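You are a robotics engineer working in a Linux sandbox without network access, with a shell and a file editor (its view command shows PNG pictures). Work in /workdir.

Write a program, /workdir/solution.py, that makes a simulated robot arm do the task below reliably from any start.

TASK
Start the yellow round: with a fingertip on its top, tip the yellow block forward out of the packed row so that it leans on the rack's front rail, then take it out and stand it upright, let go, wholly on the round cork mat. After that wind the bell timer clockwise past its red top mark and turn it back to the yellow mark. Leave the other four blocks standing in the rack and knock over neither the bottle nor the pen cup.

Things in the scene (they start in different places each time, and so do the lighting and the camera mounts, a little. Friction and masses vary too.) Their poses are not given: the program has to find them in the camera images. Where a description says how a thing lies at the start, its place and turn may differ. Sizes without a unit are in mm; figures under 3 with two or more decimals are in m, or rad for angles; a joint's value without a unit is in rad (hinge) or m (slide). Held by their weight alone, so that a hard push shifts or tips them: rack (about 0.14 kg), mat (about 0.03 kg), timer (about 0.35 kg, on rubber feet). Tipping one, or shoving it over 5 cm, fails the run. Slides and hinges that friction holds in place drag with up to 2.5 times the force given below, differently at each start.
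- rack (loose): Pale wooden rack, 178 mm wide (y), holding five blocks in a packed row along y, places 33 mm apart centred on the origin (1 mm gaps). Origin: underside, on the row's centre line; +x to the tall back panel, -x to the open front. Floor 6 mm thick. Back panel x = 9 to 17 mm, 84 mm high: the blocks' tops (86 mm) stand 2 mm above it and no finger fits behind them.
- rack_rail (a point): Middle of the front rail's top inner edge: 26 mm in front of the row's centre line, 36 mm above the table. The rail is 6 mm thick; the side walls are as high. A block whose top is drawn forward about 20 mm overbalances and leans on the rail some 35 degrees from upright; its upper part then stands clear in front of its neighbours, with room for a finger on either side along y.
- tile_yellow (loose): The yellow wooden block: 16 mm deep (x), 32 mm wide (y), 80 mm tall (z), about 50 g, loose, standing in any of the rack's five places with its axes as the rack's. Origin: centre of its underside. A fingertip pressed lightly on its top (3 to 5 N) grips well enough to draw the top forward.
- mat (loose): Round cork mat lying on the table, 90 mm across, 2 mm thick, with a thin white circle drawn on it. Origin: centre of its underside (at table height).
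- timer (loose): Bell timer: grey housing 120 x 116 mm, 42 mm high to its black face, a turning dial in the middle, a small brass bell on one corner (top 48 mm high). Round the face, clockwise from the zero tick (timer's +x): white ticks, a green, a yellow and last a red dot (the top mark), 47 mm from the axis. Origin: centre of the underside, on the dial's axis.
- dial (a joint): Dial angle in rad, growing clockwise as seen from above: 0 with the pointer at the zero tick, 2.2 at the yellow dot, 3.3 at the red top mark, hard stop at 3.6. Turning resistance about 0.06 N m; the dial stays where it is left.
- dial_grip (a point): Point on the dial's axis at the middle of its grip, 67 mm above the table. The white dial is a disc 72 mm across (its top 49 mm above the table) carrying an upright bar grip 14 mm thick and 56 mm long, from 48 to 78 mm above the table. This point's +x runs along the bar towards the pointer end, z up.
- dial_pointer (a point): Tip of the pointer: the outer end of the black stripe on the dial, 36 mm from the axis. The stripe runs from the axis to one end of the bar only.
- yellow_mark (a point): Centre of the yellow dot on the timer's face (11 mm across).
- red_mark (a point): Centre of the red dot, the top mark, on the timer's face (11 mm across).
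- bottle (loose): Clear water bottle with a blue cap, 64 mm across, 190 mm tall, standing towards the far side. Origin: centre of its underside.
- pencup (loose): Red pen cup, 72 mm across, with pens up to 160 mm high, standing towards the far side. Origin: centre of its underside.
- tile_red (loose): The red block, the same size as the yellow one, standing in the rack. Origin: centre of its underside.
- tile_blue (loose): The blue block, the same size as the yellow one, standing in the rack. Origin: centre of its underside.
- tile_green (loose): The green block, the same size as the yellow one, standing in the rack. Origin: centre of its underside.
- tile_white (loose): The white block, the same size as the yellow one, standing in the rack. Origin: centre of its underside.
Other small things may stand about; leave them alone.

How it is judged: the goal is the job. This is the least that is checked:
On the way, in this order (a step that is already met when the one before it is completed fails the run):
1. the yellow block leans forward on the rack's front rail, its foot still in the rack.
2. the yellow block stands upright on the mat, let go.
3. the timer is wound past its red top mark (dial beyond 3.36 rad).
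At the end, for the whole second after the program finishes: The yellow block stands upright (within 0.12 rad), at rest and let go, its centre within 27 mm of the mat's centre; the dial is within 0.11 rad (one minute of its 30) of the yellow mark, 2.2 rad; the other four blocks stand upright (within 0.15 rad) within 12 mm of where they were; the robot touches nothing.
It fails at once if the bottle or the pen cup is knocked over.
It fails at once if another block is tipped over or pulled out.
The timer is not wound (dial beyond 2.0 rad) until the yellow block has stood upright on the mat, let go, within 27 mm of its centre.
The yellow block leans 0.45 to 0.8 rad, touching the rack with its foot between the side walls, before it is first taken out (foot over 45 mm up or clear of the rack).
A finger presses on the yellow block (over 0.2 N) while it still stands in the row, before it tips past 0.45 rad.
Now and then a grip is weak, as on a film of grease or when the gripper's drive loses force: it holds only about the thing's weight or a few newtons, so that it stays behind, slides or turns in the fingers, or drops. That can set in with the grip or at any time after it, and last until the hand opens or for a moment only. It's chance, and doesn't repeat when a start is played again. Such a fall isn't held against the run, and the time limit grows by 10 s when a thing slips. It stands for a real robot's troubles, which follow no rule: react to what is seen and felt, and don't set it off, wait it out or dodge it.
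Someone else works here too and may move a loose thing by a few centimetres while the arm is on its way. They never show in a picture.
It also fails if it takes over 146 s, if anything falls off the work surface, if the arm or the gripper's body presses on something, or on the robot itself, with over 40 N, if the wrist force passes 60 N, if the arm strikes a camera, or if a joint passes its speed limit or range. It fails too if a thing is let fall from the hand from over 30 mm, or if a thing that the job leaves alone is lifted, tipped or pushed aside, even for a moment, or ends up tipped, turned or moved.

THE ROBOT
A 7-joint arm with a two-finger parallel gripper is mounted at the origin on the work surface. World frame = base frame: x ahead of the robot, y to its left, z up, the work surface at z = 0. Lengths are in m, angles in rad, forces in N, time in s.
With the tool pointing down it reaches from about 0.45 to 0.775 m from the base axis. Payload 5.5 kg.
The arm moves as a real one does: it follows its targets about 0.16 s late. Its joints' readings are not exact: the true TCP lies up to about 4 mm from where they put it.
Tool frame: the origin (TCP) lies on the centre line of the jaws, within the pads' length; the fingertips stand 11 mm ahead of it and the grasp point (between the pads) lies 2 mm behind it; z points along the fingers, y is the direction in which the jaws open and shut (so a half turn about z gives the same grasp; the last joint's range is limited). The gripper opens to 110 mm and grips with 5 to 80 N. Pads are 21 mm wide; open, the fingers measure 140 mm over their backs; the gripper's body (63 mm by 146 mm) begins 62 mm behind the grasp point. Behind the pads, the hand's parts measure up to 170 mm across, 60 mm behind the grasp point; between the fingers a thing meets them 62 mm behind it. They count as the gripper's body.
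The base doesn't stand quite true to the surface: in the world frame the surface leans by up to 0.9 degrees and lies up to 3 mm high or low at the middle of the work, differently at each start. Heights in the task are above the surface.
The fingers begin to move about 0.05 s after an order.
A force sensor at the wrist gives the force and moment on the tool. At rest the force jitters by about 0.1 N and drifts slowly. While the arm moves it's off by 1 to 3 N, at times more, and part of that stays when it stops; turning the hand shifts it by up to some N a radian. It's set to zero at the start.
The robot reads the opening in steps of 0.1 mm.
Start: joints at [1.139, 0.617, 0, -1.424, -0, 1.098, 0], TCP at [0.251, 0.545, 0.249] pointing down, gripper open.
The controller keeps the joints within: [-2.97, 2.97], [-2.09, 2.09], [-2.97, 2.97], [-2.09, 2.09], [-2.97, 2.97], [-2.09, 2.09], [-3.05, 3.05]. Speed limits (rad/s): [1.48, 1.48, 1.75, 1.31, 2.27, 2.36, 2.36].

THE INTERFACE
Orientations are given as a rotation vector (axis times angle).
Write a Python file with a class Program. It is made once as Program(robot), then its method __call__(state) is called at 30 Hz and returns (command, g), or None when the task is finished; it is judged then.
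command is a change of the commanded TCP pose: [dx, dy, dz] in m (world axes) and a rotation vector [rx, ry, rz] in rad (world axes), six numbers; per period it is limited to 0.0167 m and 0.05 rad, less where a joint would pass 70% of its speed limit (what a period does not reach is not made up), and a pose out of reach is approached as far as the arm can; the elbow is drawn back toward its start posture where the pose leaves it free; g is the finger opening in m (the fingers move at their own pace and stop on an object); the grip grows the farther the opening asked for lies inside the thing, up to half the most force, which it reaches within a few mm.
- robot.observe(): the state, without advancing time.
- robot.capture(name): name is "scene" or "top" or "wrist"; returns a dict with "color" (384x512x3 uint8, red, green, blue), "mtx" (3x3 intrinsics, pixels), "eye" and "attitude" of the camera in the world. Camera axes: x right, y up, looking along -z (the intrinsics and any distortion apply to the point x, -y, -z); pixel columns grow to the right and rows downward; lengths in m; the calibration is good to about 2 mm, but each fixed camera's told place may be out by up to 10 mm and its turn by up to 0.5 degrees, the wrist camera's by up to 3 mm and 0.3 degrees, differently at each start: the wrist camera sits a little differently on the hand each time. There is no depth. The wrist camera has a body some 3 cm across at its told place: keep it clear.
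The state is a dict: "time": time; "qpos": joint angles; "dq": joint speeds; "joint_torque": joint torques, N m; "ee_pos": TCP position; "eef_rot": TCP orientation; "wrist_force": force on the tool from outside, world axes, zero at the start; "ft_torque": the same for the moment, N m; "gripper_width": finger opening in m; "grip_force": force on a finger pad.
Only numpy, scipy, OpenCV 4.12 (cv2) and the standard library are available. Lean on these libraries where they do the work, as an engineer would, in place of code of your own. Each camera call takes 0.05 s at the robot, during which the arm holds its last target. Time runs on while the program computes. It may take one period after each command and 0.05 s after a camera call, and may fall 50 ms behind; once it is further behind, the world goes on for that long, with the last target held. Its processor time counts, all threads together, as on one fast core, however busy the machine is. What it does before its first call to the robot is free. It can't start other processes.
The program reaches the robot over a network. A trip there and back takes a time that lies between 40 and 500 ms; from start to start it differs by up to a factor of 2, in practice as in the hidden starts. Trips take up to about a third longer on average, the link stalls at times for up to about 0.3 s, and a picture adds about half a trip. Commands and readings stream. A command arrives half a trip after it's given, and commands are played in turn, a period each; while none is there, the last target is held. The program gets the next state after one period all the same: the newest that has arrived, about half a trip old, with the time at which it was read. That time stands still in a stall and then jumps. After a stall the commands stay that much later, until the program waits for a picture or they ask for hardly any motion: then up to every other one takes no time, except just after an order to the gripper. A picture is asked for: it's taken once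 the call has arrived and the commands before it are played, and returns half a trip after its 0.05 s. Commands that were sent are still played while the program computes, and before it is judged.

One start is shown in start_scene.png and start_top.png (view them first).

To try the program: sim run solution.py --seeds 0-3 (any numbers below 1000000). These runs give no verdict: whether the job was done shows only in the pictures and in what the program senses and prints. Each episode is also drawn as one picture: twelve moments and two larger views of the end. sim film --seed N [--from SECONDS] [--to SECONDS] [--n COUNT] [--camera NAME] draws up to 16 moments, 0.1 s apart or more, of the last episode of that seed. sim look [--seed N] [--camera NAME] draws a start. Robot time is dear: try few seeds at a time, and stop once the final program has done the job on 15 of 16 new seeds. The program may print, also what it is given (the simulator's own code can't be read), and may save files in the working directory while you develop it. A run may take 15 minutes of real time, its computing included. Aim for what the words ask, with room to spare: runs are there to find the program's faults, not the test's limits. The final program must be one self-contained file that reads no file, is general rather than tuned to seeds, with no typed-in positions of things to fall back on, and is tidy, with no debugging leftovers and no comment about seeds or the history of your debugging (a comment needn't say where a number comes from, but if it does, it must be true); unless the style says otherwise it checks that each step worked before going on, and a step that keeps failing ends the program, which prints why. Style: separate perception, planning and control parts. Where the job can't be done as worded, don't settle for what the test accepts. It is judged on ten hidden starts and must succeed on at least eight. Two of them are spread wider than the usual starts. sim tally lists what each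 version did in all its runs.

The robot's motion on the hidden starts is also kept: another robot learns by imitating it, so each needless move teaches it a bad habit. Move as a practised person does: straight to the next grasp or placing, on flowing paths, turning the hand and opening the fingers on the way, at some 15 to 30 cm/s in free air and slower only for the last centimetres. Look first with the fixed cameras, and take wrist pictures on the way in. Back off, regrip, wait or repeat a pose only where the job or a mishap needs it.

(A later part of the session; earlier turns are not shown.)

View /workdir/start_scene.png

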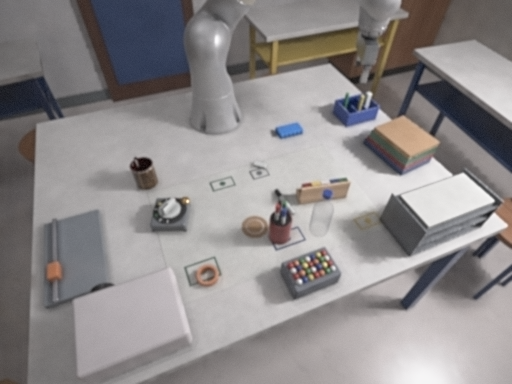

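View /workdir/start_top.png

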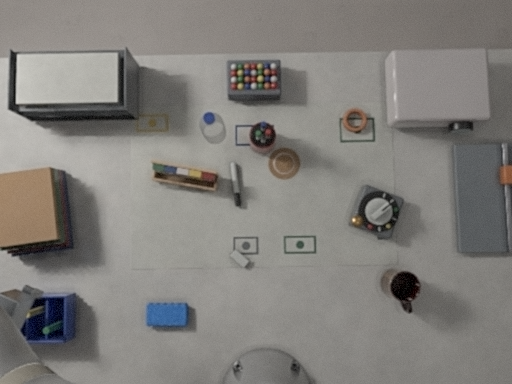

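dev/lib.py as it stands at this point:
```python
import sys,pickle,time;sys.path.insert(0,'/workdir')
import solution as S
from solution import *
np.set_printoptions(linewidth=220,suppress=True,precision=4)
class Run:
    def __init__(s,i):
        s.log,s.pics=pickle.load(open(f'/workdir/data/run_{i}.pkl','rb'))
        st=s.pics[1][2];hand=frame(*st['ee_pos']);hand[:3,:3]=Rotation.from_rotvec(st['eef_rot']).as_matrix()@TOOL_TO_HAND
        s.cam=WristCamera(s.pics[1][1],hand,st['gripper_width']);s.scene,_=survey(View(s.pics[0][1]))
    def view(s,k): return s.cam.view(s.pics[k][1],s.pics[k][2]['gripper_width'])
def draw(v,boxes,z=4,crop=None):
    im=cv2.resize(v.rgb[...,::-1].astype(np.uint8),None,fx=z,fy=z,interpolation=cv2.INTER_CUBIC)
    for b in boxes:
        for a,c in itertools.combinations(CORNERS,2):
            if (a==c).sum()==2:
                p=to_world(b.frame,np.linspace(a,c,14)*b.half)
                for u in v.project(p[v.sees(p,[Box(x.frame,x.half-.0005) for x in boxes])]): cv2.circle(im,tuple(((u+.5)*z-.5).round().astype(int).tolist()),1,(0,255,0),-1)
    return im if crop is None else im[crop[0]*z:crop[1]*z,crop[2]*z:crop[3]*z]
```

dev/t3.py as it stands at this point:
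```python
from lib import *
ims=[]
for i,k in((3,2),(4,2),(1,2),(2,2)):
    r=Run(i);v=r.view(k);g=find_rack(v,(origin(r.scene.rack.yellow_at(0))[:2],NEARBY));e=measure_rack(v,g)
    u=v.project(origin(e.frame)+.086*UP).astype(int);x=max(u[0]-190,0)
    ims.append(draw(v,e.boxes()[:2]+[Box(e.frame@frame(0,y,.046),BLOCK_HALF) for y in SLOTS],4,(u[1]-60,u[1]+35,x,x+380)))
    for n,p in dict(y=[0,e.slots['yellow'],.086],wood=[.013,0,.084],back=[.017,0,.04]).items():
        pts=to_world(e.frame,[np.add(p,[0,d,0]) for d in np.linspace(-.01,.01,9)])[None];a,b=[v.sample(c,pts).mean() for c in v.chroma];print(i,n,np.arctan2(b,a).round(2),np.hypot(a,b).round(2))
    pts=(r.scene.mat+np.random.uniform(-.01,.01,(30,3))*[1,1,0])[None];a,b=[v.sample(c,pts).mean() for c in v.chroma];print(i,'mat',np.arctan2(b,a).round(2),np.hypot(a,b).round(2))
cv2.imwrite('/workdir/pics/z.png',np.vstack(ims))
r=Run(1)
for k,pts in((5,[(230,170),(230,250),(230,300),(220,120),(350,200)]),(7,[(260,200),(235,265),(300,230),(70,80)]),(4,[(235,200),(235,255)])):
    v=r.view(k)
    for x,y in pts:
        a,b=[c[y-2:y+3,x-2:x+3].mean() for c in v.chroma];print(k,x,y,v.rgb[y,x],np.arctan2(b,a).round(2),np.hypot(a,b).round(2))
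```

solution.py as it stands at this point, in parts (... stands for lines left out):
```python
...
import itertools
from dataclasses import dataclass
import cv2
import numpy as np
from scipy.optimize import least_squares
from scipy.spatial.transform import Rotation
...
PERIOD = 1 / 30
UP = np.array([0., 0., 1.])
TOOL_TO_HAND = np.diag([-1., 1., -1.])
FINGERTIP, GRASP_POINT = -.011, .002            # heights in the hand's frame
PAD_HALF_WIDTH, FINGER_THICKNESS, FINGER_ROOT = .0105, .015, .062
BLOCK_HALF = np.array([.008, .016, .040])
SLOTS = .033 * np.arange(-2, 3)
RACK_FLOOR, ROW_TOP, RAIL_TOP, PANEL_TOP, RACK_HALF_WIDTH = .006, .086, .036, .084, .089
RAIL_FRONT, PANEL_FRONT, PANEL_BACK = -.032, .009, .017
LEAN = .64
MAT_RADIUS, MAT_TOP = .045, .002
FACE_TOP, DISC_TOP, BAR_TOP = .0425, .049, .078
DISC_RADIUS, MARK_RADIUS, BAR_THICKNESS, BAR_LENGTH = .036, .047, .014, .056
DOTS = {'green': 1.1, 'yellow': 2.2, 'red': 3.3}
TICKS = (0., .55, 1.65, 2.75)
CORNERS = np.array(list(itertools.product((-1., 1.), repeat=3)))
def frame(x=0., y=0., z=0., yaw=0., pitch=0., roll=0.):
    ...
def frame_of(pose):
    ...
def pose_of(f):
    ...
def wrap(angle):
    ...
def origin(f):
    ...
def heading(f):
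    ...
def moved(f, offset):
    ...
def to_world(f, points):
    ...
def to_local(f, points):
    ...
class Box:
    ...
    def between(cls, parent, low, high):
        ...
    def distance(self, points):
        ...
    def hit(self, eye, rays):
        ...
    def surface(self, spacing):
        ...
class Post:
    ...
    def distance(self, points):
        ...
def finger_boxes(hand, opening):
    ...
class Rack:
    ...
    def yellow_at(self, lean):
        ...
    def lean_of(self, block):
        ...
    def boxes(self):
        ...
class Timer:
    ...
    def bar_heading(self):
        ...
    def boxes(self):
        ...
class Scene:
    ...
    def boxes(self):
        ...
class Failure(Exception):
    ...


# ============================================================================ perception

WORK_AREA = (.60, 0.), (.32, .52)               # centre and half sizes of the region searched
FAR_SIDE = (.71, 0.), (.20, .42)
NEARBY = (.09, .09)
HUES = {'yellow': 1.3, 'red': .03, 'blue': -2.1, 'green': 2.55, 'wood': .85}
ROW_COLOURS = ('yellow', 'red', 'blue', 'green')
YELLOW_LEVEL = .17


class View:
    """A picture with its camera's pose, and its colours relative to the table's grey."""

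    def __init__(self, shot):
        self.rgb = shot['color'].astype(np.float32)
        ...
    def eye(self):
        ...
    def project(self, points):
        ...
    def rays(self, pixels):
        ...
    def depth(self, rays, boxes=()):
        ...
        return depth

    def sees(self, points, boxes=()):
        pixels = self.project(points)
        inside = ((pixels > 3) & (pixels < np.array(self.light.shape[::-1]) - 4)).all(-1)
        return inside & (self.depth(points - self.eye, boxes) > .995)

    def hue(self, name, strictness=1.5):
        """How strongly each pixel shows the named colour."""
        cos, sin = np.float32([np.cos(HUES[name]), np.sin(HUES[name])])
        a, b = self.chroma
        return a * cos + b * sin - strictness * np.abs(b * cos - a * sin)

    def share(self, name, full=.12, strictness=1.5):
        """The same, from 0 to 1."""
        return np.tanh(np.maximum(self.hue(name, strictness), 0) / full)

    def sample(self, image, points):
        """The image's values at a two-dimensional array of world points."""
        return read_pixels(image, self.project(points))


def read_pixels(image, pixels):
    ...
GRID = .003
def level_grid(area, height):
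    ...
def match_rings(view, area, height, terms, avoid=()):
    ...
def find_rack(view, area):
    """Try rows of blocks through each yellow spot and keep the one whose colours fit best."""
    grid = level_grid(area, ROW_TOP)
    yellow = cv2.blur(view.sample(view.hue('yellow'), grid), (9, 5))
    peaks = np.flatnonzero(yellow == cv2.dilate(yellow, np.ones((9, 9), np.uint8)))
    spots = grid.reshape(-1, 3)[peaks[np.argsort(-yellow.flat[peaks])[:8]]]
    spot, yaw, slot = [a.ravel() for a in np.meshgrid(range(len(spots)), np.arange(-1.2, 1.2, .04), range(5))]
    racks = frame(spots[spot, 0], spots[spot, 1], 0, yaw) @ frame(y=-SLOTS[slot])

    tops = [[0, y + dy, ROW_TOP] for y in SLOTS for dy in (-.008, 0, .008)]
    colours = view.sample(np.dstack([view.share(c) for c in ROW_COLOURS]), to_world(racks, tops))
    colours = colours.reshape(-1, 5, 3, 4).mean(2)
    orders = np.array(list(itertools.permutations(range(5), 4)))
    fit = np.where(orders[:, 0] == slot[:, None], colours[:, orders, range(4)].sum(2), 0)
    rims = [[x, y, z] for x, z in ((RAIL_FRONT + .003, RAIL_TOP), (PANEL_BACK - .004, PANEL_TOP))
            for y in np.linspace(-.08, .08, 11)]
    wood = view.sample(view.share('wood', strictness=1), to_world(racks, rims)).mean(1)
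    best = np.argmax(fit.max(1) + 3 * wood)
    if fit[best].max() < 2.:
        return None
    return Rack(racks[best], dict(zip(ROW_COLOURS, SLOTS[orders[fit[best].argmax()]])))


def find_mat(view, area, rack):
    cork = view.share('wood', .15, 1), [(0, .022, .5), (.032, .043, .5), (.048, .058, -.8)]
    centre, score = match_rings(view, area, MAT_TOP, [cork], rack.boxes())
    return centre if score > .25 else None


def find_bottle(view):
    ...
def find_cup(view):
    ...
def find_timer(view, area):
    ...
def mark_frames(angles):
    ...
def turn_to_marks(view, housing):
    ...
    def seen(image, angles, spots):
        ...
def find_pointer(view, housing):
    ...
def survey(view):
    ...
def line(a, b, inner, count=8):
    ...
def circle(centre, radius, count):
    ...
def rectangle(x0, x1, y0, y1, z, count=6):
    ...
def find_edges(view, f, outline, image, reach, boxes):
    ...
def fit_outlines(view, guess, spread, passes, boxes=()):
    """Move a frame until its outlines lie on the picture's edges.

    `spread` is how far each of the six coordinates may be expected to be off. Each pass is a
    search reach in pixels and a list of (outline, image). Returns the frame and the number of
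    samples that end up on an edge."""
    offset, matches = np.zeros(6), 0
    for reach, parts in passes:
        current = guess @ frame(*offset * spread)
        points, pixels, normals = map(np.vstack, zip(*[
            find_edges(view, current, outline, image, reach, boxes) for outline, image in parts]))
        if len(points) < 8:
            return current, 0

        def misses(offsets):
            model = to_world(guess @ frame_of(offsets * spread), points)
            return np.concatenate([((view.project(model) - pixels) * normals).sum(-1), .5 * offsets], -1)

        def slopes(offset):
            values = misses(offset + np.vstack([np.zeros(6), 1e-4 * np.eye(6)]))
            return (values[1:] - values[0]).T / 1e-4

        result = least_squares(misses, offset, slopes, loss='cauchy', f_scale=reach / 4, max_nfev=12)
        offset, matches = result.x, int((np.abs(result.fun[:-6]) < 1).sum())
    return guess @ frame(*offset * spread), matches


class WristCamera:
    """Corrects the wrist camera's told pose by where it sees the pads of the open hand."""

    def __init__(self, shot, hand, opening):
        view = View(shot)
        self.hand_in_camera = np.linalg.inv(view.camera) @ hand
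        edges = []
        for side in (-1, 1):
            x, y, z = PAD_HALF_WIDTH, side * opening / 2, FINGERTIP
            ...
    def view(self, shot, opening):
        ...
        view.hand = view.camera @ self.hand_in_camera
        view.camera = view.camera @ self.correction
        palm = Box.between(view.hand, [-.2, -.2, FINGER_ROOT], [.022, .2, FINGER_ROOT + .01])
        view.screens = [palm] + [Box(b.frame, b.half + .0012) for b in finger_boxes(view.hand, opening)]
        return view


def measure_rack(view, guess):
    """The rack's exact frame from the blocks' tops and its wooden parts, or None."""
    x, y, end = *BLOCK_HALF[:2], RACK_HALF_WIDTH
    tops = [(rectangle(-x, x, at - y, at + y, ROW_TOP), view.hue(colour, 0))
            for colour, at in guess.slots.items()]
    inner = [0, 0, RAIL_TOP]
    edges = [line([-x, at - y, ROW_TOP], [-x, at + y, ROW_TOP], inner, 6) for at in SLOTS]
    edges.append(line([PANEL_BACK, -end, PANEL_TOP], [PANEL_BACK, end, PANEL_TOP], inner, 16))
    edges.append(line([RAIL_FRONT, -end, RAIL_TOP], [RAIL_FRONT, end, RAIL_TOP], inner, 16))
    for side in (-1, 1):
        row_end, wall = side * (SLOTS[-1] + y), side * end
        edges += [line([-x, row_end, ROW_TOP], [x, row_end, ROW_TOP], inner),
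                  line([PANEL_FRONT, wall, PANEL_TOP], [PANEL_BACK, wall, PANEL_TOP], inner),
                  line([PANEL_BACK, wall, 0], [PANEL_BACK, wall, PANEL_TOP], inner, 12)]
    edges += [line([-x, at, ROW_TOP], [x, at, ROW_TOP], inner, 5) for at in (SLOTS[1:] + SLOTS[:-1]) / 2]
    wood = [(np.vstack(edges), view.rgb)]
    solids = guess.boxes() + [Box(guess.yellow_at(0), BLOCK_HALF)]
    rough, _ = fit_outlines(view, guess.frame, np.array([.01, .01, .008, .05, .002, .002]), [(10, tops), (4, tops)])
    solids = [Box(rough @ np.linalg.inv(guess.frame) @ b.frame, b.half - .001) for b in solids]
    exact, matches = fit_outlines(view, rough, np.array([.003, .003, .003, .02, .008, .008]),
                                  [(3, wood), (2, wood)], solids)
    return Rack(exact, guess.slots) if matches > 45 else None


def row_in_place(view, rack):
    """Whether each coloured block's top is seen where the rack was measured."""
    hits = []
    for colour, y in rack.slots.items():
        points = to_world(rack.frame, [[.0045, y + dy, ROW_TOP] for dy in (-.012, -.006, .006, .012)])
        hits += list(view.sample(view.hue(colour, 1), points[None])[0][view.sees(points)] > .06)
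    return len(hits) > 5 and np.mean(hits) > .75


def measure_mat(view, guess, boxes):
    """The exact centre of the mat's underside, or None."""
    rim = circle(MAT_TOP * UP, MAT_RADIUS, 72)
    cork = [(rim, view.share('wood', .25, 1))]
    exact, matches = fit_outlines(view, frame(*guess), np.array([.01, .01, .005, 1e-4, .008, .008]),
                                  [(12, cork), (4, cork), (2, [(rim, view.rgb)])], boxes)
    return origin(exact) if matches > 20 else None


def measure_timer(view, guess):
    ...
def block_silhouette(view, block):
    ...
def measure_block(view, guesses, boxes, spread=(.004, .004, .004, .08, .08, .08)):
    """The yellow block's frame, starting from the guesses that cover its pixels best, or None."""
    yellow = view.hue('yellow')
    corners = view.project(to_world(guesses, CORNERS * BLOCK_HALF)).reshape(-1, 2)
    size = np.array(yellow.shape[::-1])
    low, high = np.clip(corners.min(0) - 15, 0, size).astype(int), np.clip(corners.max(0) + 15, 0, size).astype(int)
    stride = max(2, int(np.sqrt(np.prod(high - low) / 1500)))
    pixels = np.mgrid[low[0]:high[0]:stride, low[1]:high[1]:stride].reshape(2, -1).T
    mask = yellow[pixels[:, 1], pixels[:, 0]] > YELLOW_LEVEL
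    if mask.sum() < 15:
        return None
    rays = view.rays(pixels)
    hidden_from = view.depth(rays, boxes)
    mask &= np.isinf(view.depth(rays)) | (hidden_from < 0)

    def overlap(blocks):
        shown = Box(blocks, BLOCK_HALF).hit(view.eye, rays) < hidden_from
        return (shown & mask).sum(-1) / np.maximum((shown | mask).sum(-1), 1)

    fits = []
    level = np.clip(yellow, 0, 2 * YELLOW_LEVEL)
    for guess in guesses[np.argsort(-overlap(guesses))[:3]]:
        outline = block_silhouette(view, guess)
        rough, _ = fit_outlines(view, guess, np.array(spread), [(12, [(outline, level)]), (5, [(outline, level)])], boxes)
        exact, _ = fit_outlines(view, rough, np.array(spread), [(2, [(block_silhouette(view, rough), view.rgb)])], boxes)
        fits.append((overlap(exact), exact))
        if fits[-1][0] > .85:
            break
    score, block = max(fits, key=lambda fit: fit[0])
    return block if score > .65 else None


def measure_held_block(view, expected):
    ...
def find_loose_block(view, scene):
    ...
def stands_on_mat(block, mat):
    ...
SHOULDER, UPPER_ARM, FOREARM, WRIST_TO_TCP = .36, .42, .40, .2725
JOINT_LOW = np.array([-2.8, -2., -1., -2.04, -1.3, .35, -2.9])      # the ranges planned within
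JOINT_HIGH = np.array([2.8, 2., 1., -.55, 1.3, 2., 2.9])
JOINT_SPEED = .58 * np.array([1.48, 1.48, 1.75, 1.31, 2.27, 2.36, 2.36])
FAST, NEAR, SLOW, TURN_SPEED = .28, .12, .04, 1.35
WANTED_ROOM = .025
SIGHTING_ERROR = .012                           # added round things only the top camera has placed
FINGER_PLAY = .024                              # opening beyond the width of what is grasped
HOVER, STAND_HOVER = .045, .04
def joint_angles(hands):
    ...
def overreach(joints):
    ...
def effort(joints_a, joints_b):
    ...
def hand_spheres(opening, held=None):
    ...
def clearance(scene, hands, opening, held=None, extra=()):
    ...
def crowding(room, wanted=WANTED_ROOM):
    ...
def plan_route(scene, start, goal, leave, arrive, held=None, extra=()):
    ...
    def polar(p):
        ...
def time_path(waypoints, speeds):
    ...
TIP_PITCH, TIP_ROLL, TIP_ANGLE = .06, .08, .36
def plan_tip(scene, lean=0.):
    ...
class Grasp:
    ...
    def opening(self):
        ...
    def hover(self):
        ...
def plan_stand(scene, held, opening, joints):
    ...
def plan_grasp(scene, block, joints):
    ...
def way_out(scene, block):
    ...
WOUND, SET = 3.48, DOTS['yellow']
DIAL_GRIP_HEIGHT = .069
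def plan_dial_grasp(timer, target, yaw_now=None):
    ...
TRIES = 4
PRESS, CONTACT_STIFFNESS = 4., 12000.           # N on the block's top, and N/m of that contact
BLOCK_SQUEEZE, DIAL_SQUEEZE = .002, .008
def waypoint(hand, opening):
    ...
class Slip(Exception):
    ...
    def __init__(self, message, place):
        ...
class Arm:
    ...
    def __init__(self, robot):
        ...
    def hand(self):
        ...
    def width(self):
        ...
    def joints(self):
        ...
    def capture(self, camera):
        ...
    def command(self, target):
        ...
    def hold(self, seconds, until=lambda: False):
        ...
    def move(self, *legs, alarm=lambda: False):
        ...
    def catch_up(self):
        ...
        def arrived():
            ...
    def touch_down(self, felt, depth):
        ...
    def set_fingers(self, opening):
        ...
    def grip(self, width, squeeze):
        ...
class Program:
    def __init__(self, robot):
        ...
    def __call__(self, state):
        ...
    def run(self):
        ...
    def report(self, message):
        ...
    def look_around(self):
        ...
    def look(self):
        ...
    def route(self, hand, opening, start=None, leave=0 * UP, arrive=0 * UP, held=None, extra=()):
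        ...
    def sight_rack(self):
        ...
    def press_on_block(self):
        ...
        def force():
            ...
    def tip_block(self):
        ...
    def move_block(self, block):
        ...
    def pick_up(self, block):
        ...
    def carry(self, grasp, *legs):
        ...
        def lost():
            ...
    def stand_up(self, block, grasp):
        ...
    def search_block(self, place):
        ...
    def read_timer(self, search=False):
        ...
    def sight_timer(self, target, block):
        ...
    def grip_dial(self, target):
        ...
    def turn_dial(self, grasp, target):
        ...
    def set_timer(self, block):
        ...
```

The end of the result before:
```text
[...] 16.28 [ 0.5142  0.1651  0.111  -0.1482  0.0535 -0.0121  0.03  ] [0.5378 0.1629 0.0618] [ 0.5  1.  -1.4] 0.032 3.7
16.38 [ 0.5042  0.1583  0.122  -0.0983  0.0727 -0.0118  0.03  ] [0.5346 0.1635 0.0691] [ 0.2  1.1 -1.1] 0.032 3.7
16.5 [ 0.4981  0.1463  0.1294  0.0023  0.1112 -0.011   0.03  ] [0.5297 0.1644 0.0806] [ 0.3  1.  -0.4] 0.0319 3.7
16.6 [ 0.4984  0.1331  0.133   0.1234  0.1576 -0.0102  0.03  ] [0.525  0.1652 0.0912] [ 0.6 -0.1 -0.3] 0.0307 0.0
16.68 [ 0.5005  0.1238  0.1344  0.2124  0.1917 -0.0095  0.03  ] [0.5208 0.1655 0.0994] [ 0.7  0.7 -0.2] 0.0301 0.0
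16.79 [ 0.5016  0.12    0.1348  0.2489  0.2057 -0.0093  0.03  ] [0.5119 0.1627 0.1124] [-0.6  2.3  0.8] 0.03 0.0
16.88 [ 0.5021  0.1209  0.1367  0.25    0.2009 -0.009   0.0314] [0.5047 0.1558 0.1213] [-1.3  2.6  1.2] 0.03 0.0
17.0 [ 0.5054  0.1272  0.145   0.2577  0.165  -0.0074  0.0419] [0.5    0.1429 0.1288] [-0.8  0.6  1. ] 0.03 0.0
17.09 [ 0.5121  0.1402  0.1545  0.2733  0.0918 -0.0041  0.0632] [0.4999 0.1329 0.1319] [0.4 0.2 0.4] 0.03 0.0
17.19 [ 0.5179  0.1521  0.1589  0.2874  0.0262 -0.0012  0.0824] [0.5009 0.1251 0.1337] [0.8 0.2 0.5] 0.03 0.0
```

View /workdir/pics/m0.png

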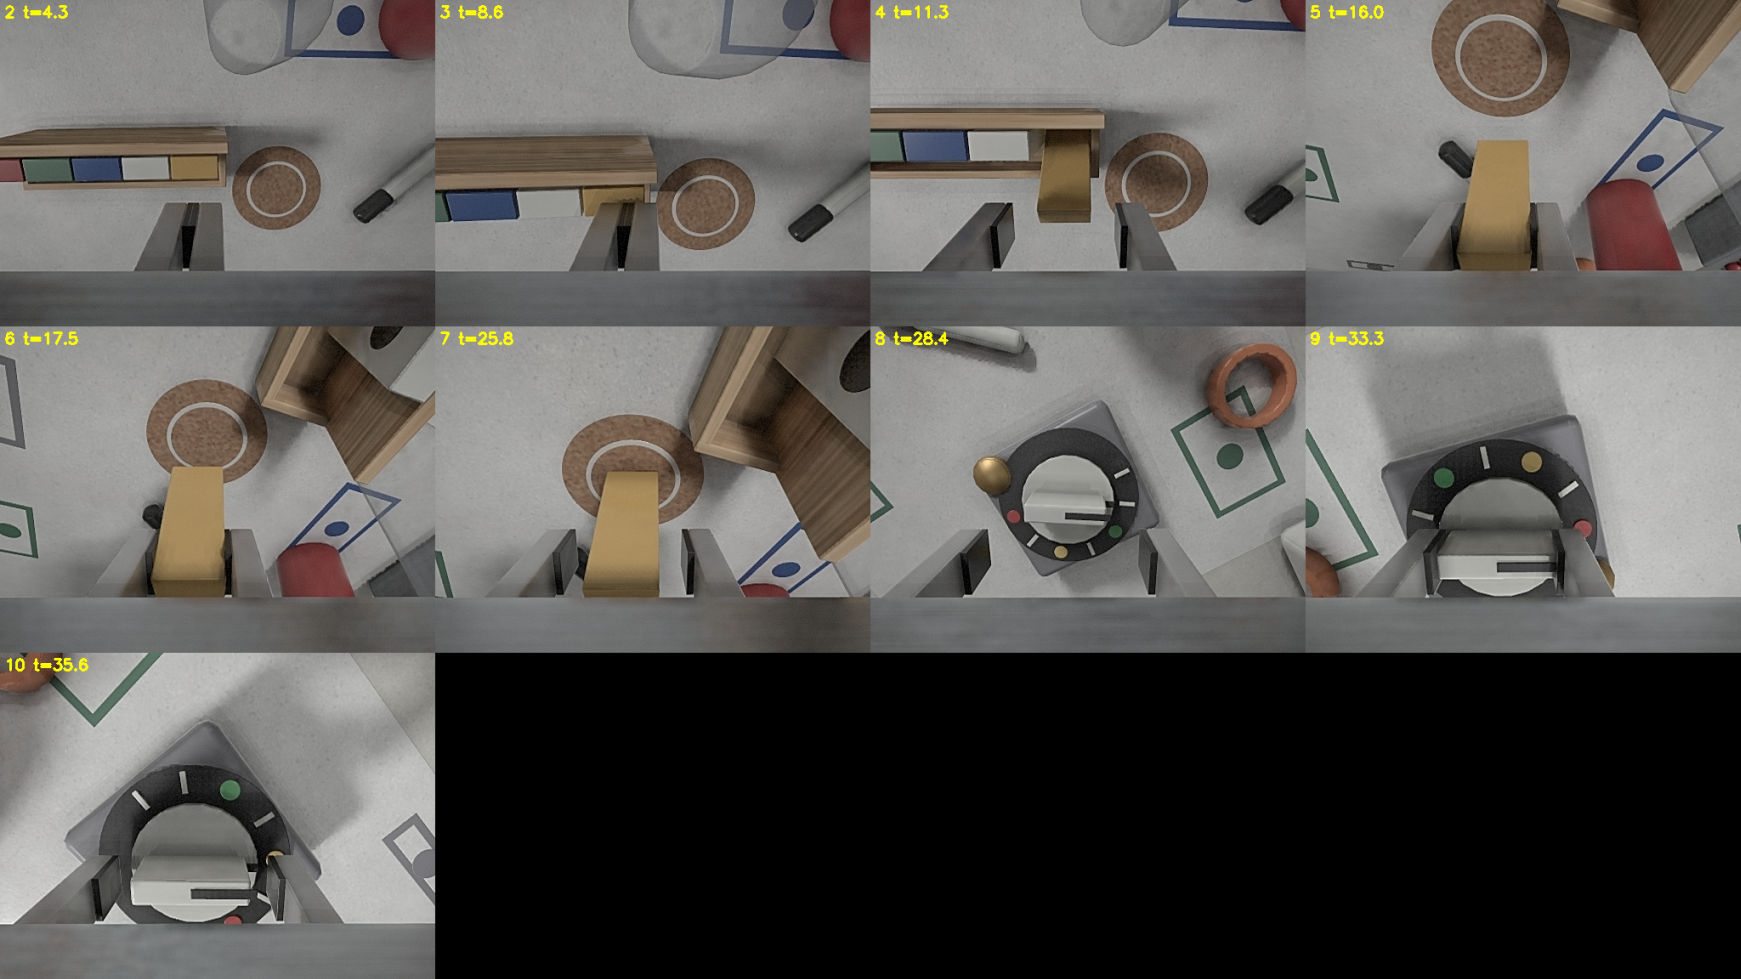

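```bash
cd /workdir; python3 - <<'E'
s=open('solution.py').read()
def rep(a,b,n=1):
    global s
    assert s.count(a)>=1,a
    s=s.replace(a,b)
def between(a,b,new):
    global s
    i=s.index(a);j=s.index(b,i);s=s[:i]+new+s[j:]
rep("""HUES = {'yellow': 1.3, 'red': .03, 'blue': -2.1, 'green': 2.55, 'wood': .85}
""","""# Each colour's direction in the plane of log(red / green) and log(green / blue), and how much
# straying from it counts against a pixel. Yellow's lies on the far side from wood's.
HUES = {'yellow': (1.57, .8), 'red': (.03, 1.5), 'blue': (-2.1, 1.5), 'green': (2.55, 1.5), 'wood': (.8, 1.)}
""")
rep("YELLOW_LEVEL = .17\n","YELLOW_LEVEL = .11\n")
between("    def hue(self","    def sample(self",'''    def hue(self, name):
        """How strongly each pixel shows the named colour."""
        angle, strictness = HUES[name]
        cos, sin = np.float32([np.cos(angle), np.sin(angle)])
        a, b = self.chroma
        return a * cos + b * sin - strictness * np.abs(b * cos - a * sin)

    def share(self, name, full=.12):
        """The same, from 0 to 1."""
        return np.tanh(np.maximum(self.hue(name), 0) / full)

''')
rep("view.share('wood', strictness=1)","view.share('wood')")
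rep("view.share('wood', .15, 1)","view.share('wood', .15)")
rep("view.share('wood', .25, 1)","view.share('wood', .25)")
rep("view.hue(colour, 1)","view.hue(colour)")
rep("> .06)\n    return len(hits)","> .03)\n    return len(hits)")
between("        def misses(offsets):","    return guess @ frame(*offset * spread), matches",'''        def misses(offsets):
            model = to_world(guess @ frame_of(offsets * spread), points)
            return np.concatenate([((view.project(model) - pixels) * normals).sum(-1), .7 * offsets], -1)

        def slopes(offset):
            values = misses(offset + np.vstack([np.zeros(6), 1e-4 * np.eye(6)]))
            return (values[1:] - values[0]).T / 1e-4

        def loss(z):
            """Cauchy's loss for the edges, which may be false, and a square one for the guess."""
            rho = np.array([np.log1p(z), 1 / (1 + z), -1 / (1 + z) ** 2])
            rho[:, -6:] = z[-6:], np.ones(6), np.zeros(6)
            return rho

        result = least_squares(misses, offset, slopes, loss=loss, f_scale=reach / 3, max_nfev=12)
        offset, matches = result.x, int((np.abs(result.fun[:-6]) < 1).sum())
''')
between("def measure_rack(","def row_in_place",'''def measure_rack(view, guess):
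    """The rack's exact frame from the blocks' tops and its wooden parts, or None."""
    x, y, inner = *BLOCK_HALF[:2], [0, 0, RAIL_TOP]
    tops = [(rectangle(-x, x, at - y, at + y, ROW_TOP, 4), view.hue(colour)) for colour, at in guess.slots.items()]
    ends = np.vstack([line([x0, wall, z0], [x1, wall, z1], inner, 10)
                      for wall in (-RACK_HALF_WIDTH, RACK_HALF_WIDTH)
                      for x0, z0, x1, z1 in ((PANEL_FRONT, PANEL_TOP, PANEL_BACK, PANEL_TOP),
                                             (PANEL_BACK, 0, PANEL_BACK, PANEL_TOP),
                                             (RAIL_FRONT, RAIL_TOP, RAIL_FRONT + .008, RAIL_TOP))])
    lengths = np.vstack([line([at, -RACK_HALF_WIDTH, z], [at, RACK_HALF_WIDTH, z], inner, 16)
                         for at, z in ((PANEL_BACK, PANEL_TOP), (RAIL_FRONT, RAIL_TOP), (-x, ROW_TOP))])
    sides = np.vstack([line([-x, at + side, ROW_TOP], [x, at + side, ROW_TOP], [0, at, ROW_TOP], 3)
                       for at in SLOTS for side in (-y, y) if abs(at + side) < SLOTS[-1]])
    coloured = tops + [(ends, view.share('wood', .2))]
    rough, _ = fit_outlines(view, guess.frame, np.array([.01, .01, .008, .05, .002, .004]),
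                            [(12, coloured), (7, coloured), (4, coloured)])
    rack = Rack(rough, guess.slots)
    solids = [Box(b.frame, b.half - .001) for b in (*rack.boxes(), Box(rack.yellow_at(0), BLOCK_HALF))]
    sharp = [(ends, view.rgb), (lengths, view.rgb), (sides, view.rgb.mean(2))]
    exact, matches = fit_outlines(view, rough, np.array([.003, .003, .003, .02, .007, .007]),
                                  [(4, sharp), (2, sharp)], solids)
    return Rack(exact, guess.slots) if matches > 55 else None


''')
between("    mask = yellow[pixels","    fits = []",'''    values, rays = yellow[pixels[:, 1], pixels[:, 0]], view.rays(pixels)
    may_be, must_be = np.clip((values - .03) / .07, 0, 1), np.clip((values - .1) / .06, 0, 1)
    if may_be.sum() < 15:
        return None
    hidden_from = view.depth(rays, boxes)
    must_be[np.isfinite(view.depth(rays))] = 0      # the pads mirror the block

    def overlap(blocks):
        shown = Box(blocks, BLOCK_HALF).hit(view.eye, rays) < hidden_from
        return (shown @ may_be) / (shown.sum(-1) + ~shown @ must_be + 5)

''')
open('solution.py','w').write(s)
E
cat > dev/t5.py <<'E'
from lib import *
def handof(st):
    h=frame(*st['ee_pos']);h[:3,:3]=Rotation.from_rotvec(st['eef_rot']).as_matrix()@TOOL_TO_HAND;return h
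for i in map(int,sys.argv[1:]):
    r=Run(i)
    for k,p in enumerate(r.pics):
        st=p[2]
        if k>1 and st['gripper_width']<.002 and st['ee_pos'][2]>.115:
            v=r.view(k);t=time.time();g=find_rack(v,(origin(r.scene.rack.yellow_at(0))[:2],NEARBY));e=measure_rack(v,g);t=time.time()-t
            if e is None: print(i,k,'none');continue
            c=next((l[0] for l in r.log[p[3]:p[3]+300] if l[0]['grip_force']>.15 and l[0]['gripper_width']<.002),None);err=None
            if c:
                pts=to_local(e.frame,to_world(handof(c),[[.0105,y,-.011] for y in(-.015,.015)]));pt=pts[pts[:,2].argmin()]
                err=(pt-[0,e.slots['yellow'],.086-c['grip_force']*2/28000])*1e3
            print(i,k,pose_of(e.frame),round(t,3),'contact',err)
            if c and k==2:
                j=next(n for n,l in enumerate(r.log) if l[0] is c);print('   force',[round(2*l[0]['grip_force'],1) for l in r.log[j:j+54:3]])
E
cd dev; python3 t5.py 0 1 2 3 4; python3 t3.py >/dev/null
```

View /workdir/pics/z.png

```text
0 2 [ 0.5558  0.1294 -0.0003 -0.1909  0.0042  0.0047] 0.049 contact [ 0.0271 -7.1989  1.1764]
   force [1.0, 8.8, 9.0, 9.0, 8.9, 7.6, 4.1, 2.2, 1.3, 1.0, 0.8, 0.6, 0.5, 0.4, 0.3, 0.0, 0.0, 0.0]
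1 2 [ 0.4694  0.1269 -0.0033 -0.1572  0.0036  0.0002] 0.053 contact [-0.1222 -7.4733  0.8943]
   force [0.5, 6.5, 6.6, 6.7, 6.4, 4.6, 2.8, 1.6, 1.1, 0.9, 0.7, 0.5, 0.4, 0.4, 0.2, 0.0, 0.0, 0.0]
2 2 [ 0.595   0.2156 -0.0037  0.0374 -0.0093 -0.0034] 0.056 contact [-0.1437  6.9591 -0.4658]
   force [0.4, 5.0, 5.0, 5.1, 5.1, 5.1, 4.8, 3.7, 3.1, 2.1, 1.8, 1.5, 1.3, 1.2, 1.0, 0.9, 0.3, 0.0]
3 2 [ 0.5145  0.1383 -0.0031  0.1814  0.0106  0.0027] 0.055 contact None
3 3 [ 0.5145  0.1388 -0.0028  0.1823  0.0076  0.0043] 0.053 contact None
3 4 [ 0.5144  0.1388 -0.0027  0.1827  0.0082  0.0044] 0.054 contact None
3 5 [ 0.5144  0.1388 -0.0027  0.183   0.0091  0.0044] 0.054 contact None
4 2 [ 0.5863  0.2212 -0.0013 -0.1605  0.0099 -0.0119] 0.056 contact [-0.9432 -7.0195 -0.2077]
   force [3.5, 24.8, 25.0, 25.0, 24.7, 18.7, 6.1, 0.6, 0.0, 0.0, 0.0, 0.0, 0.0, 0.0, 0.0, 0.0, 0.0, 0.0]
4 5 [ 0.5863  0.2213 -0.0009 -0.1592  0.0104 -0.0125] 0.053 contact [-0.5882 -7.5707 -0.5238]
```

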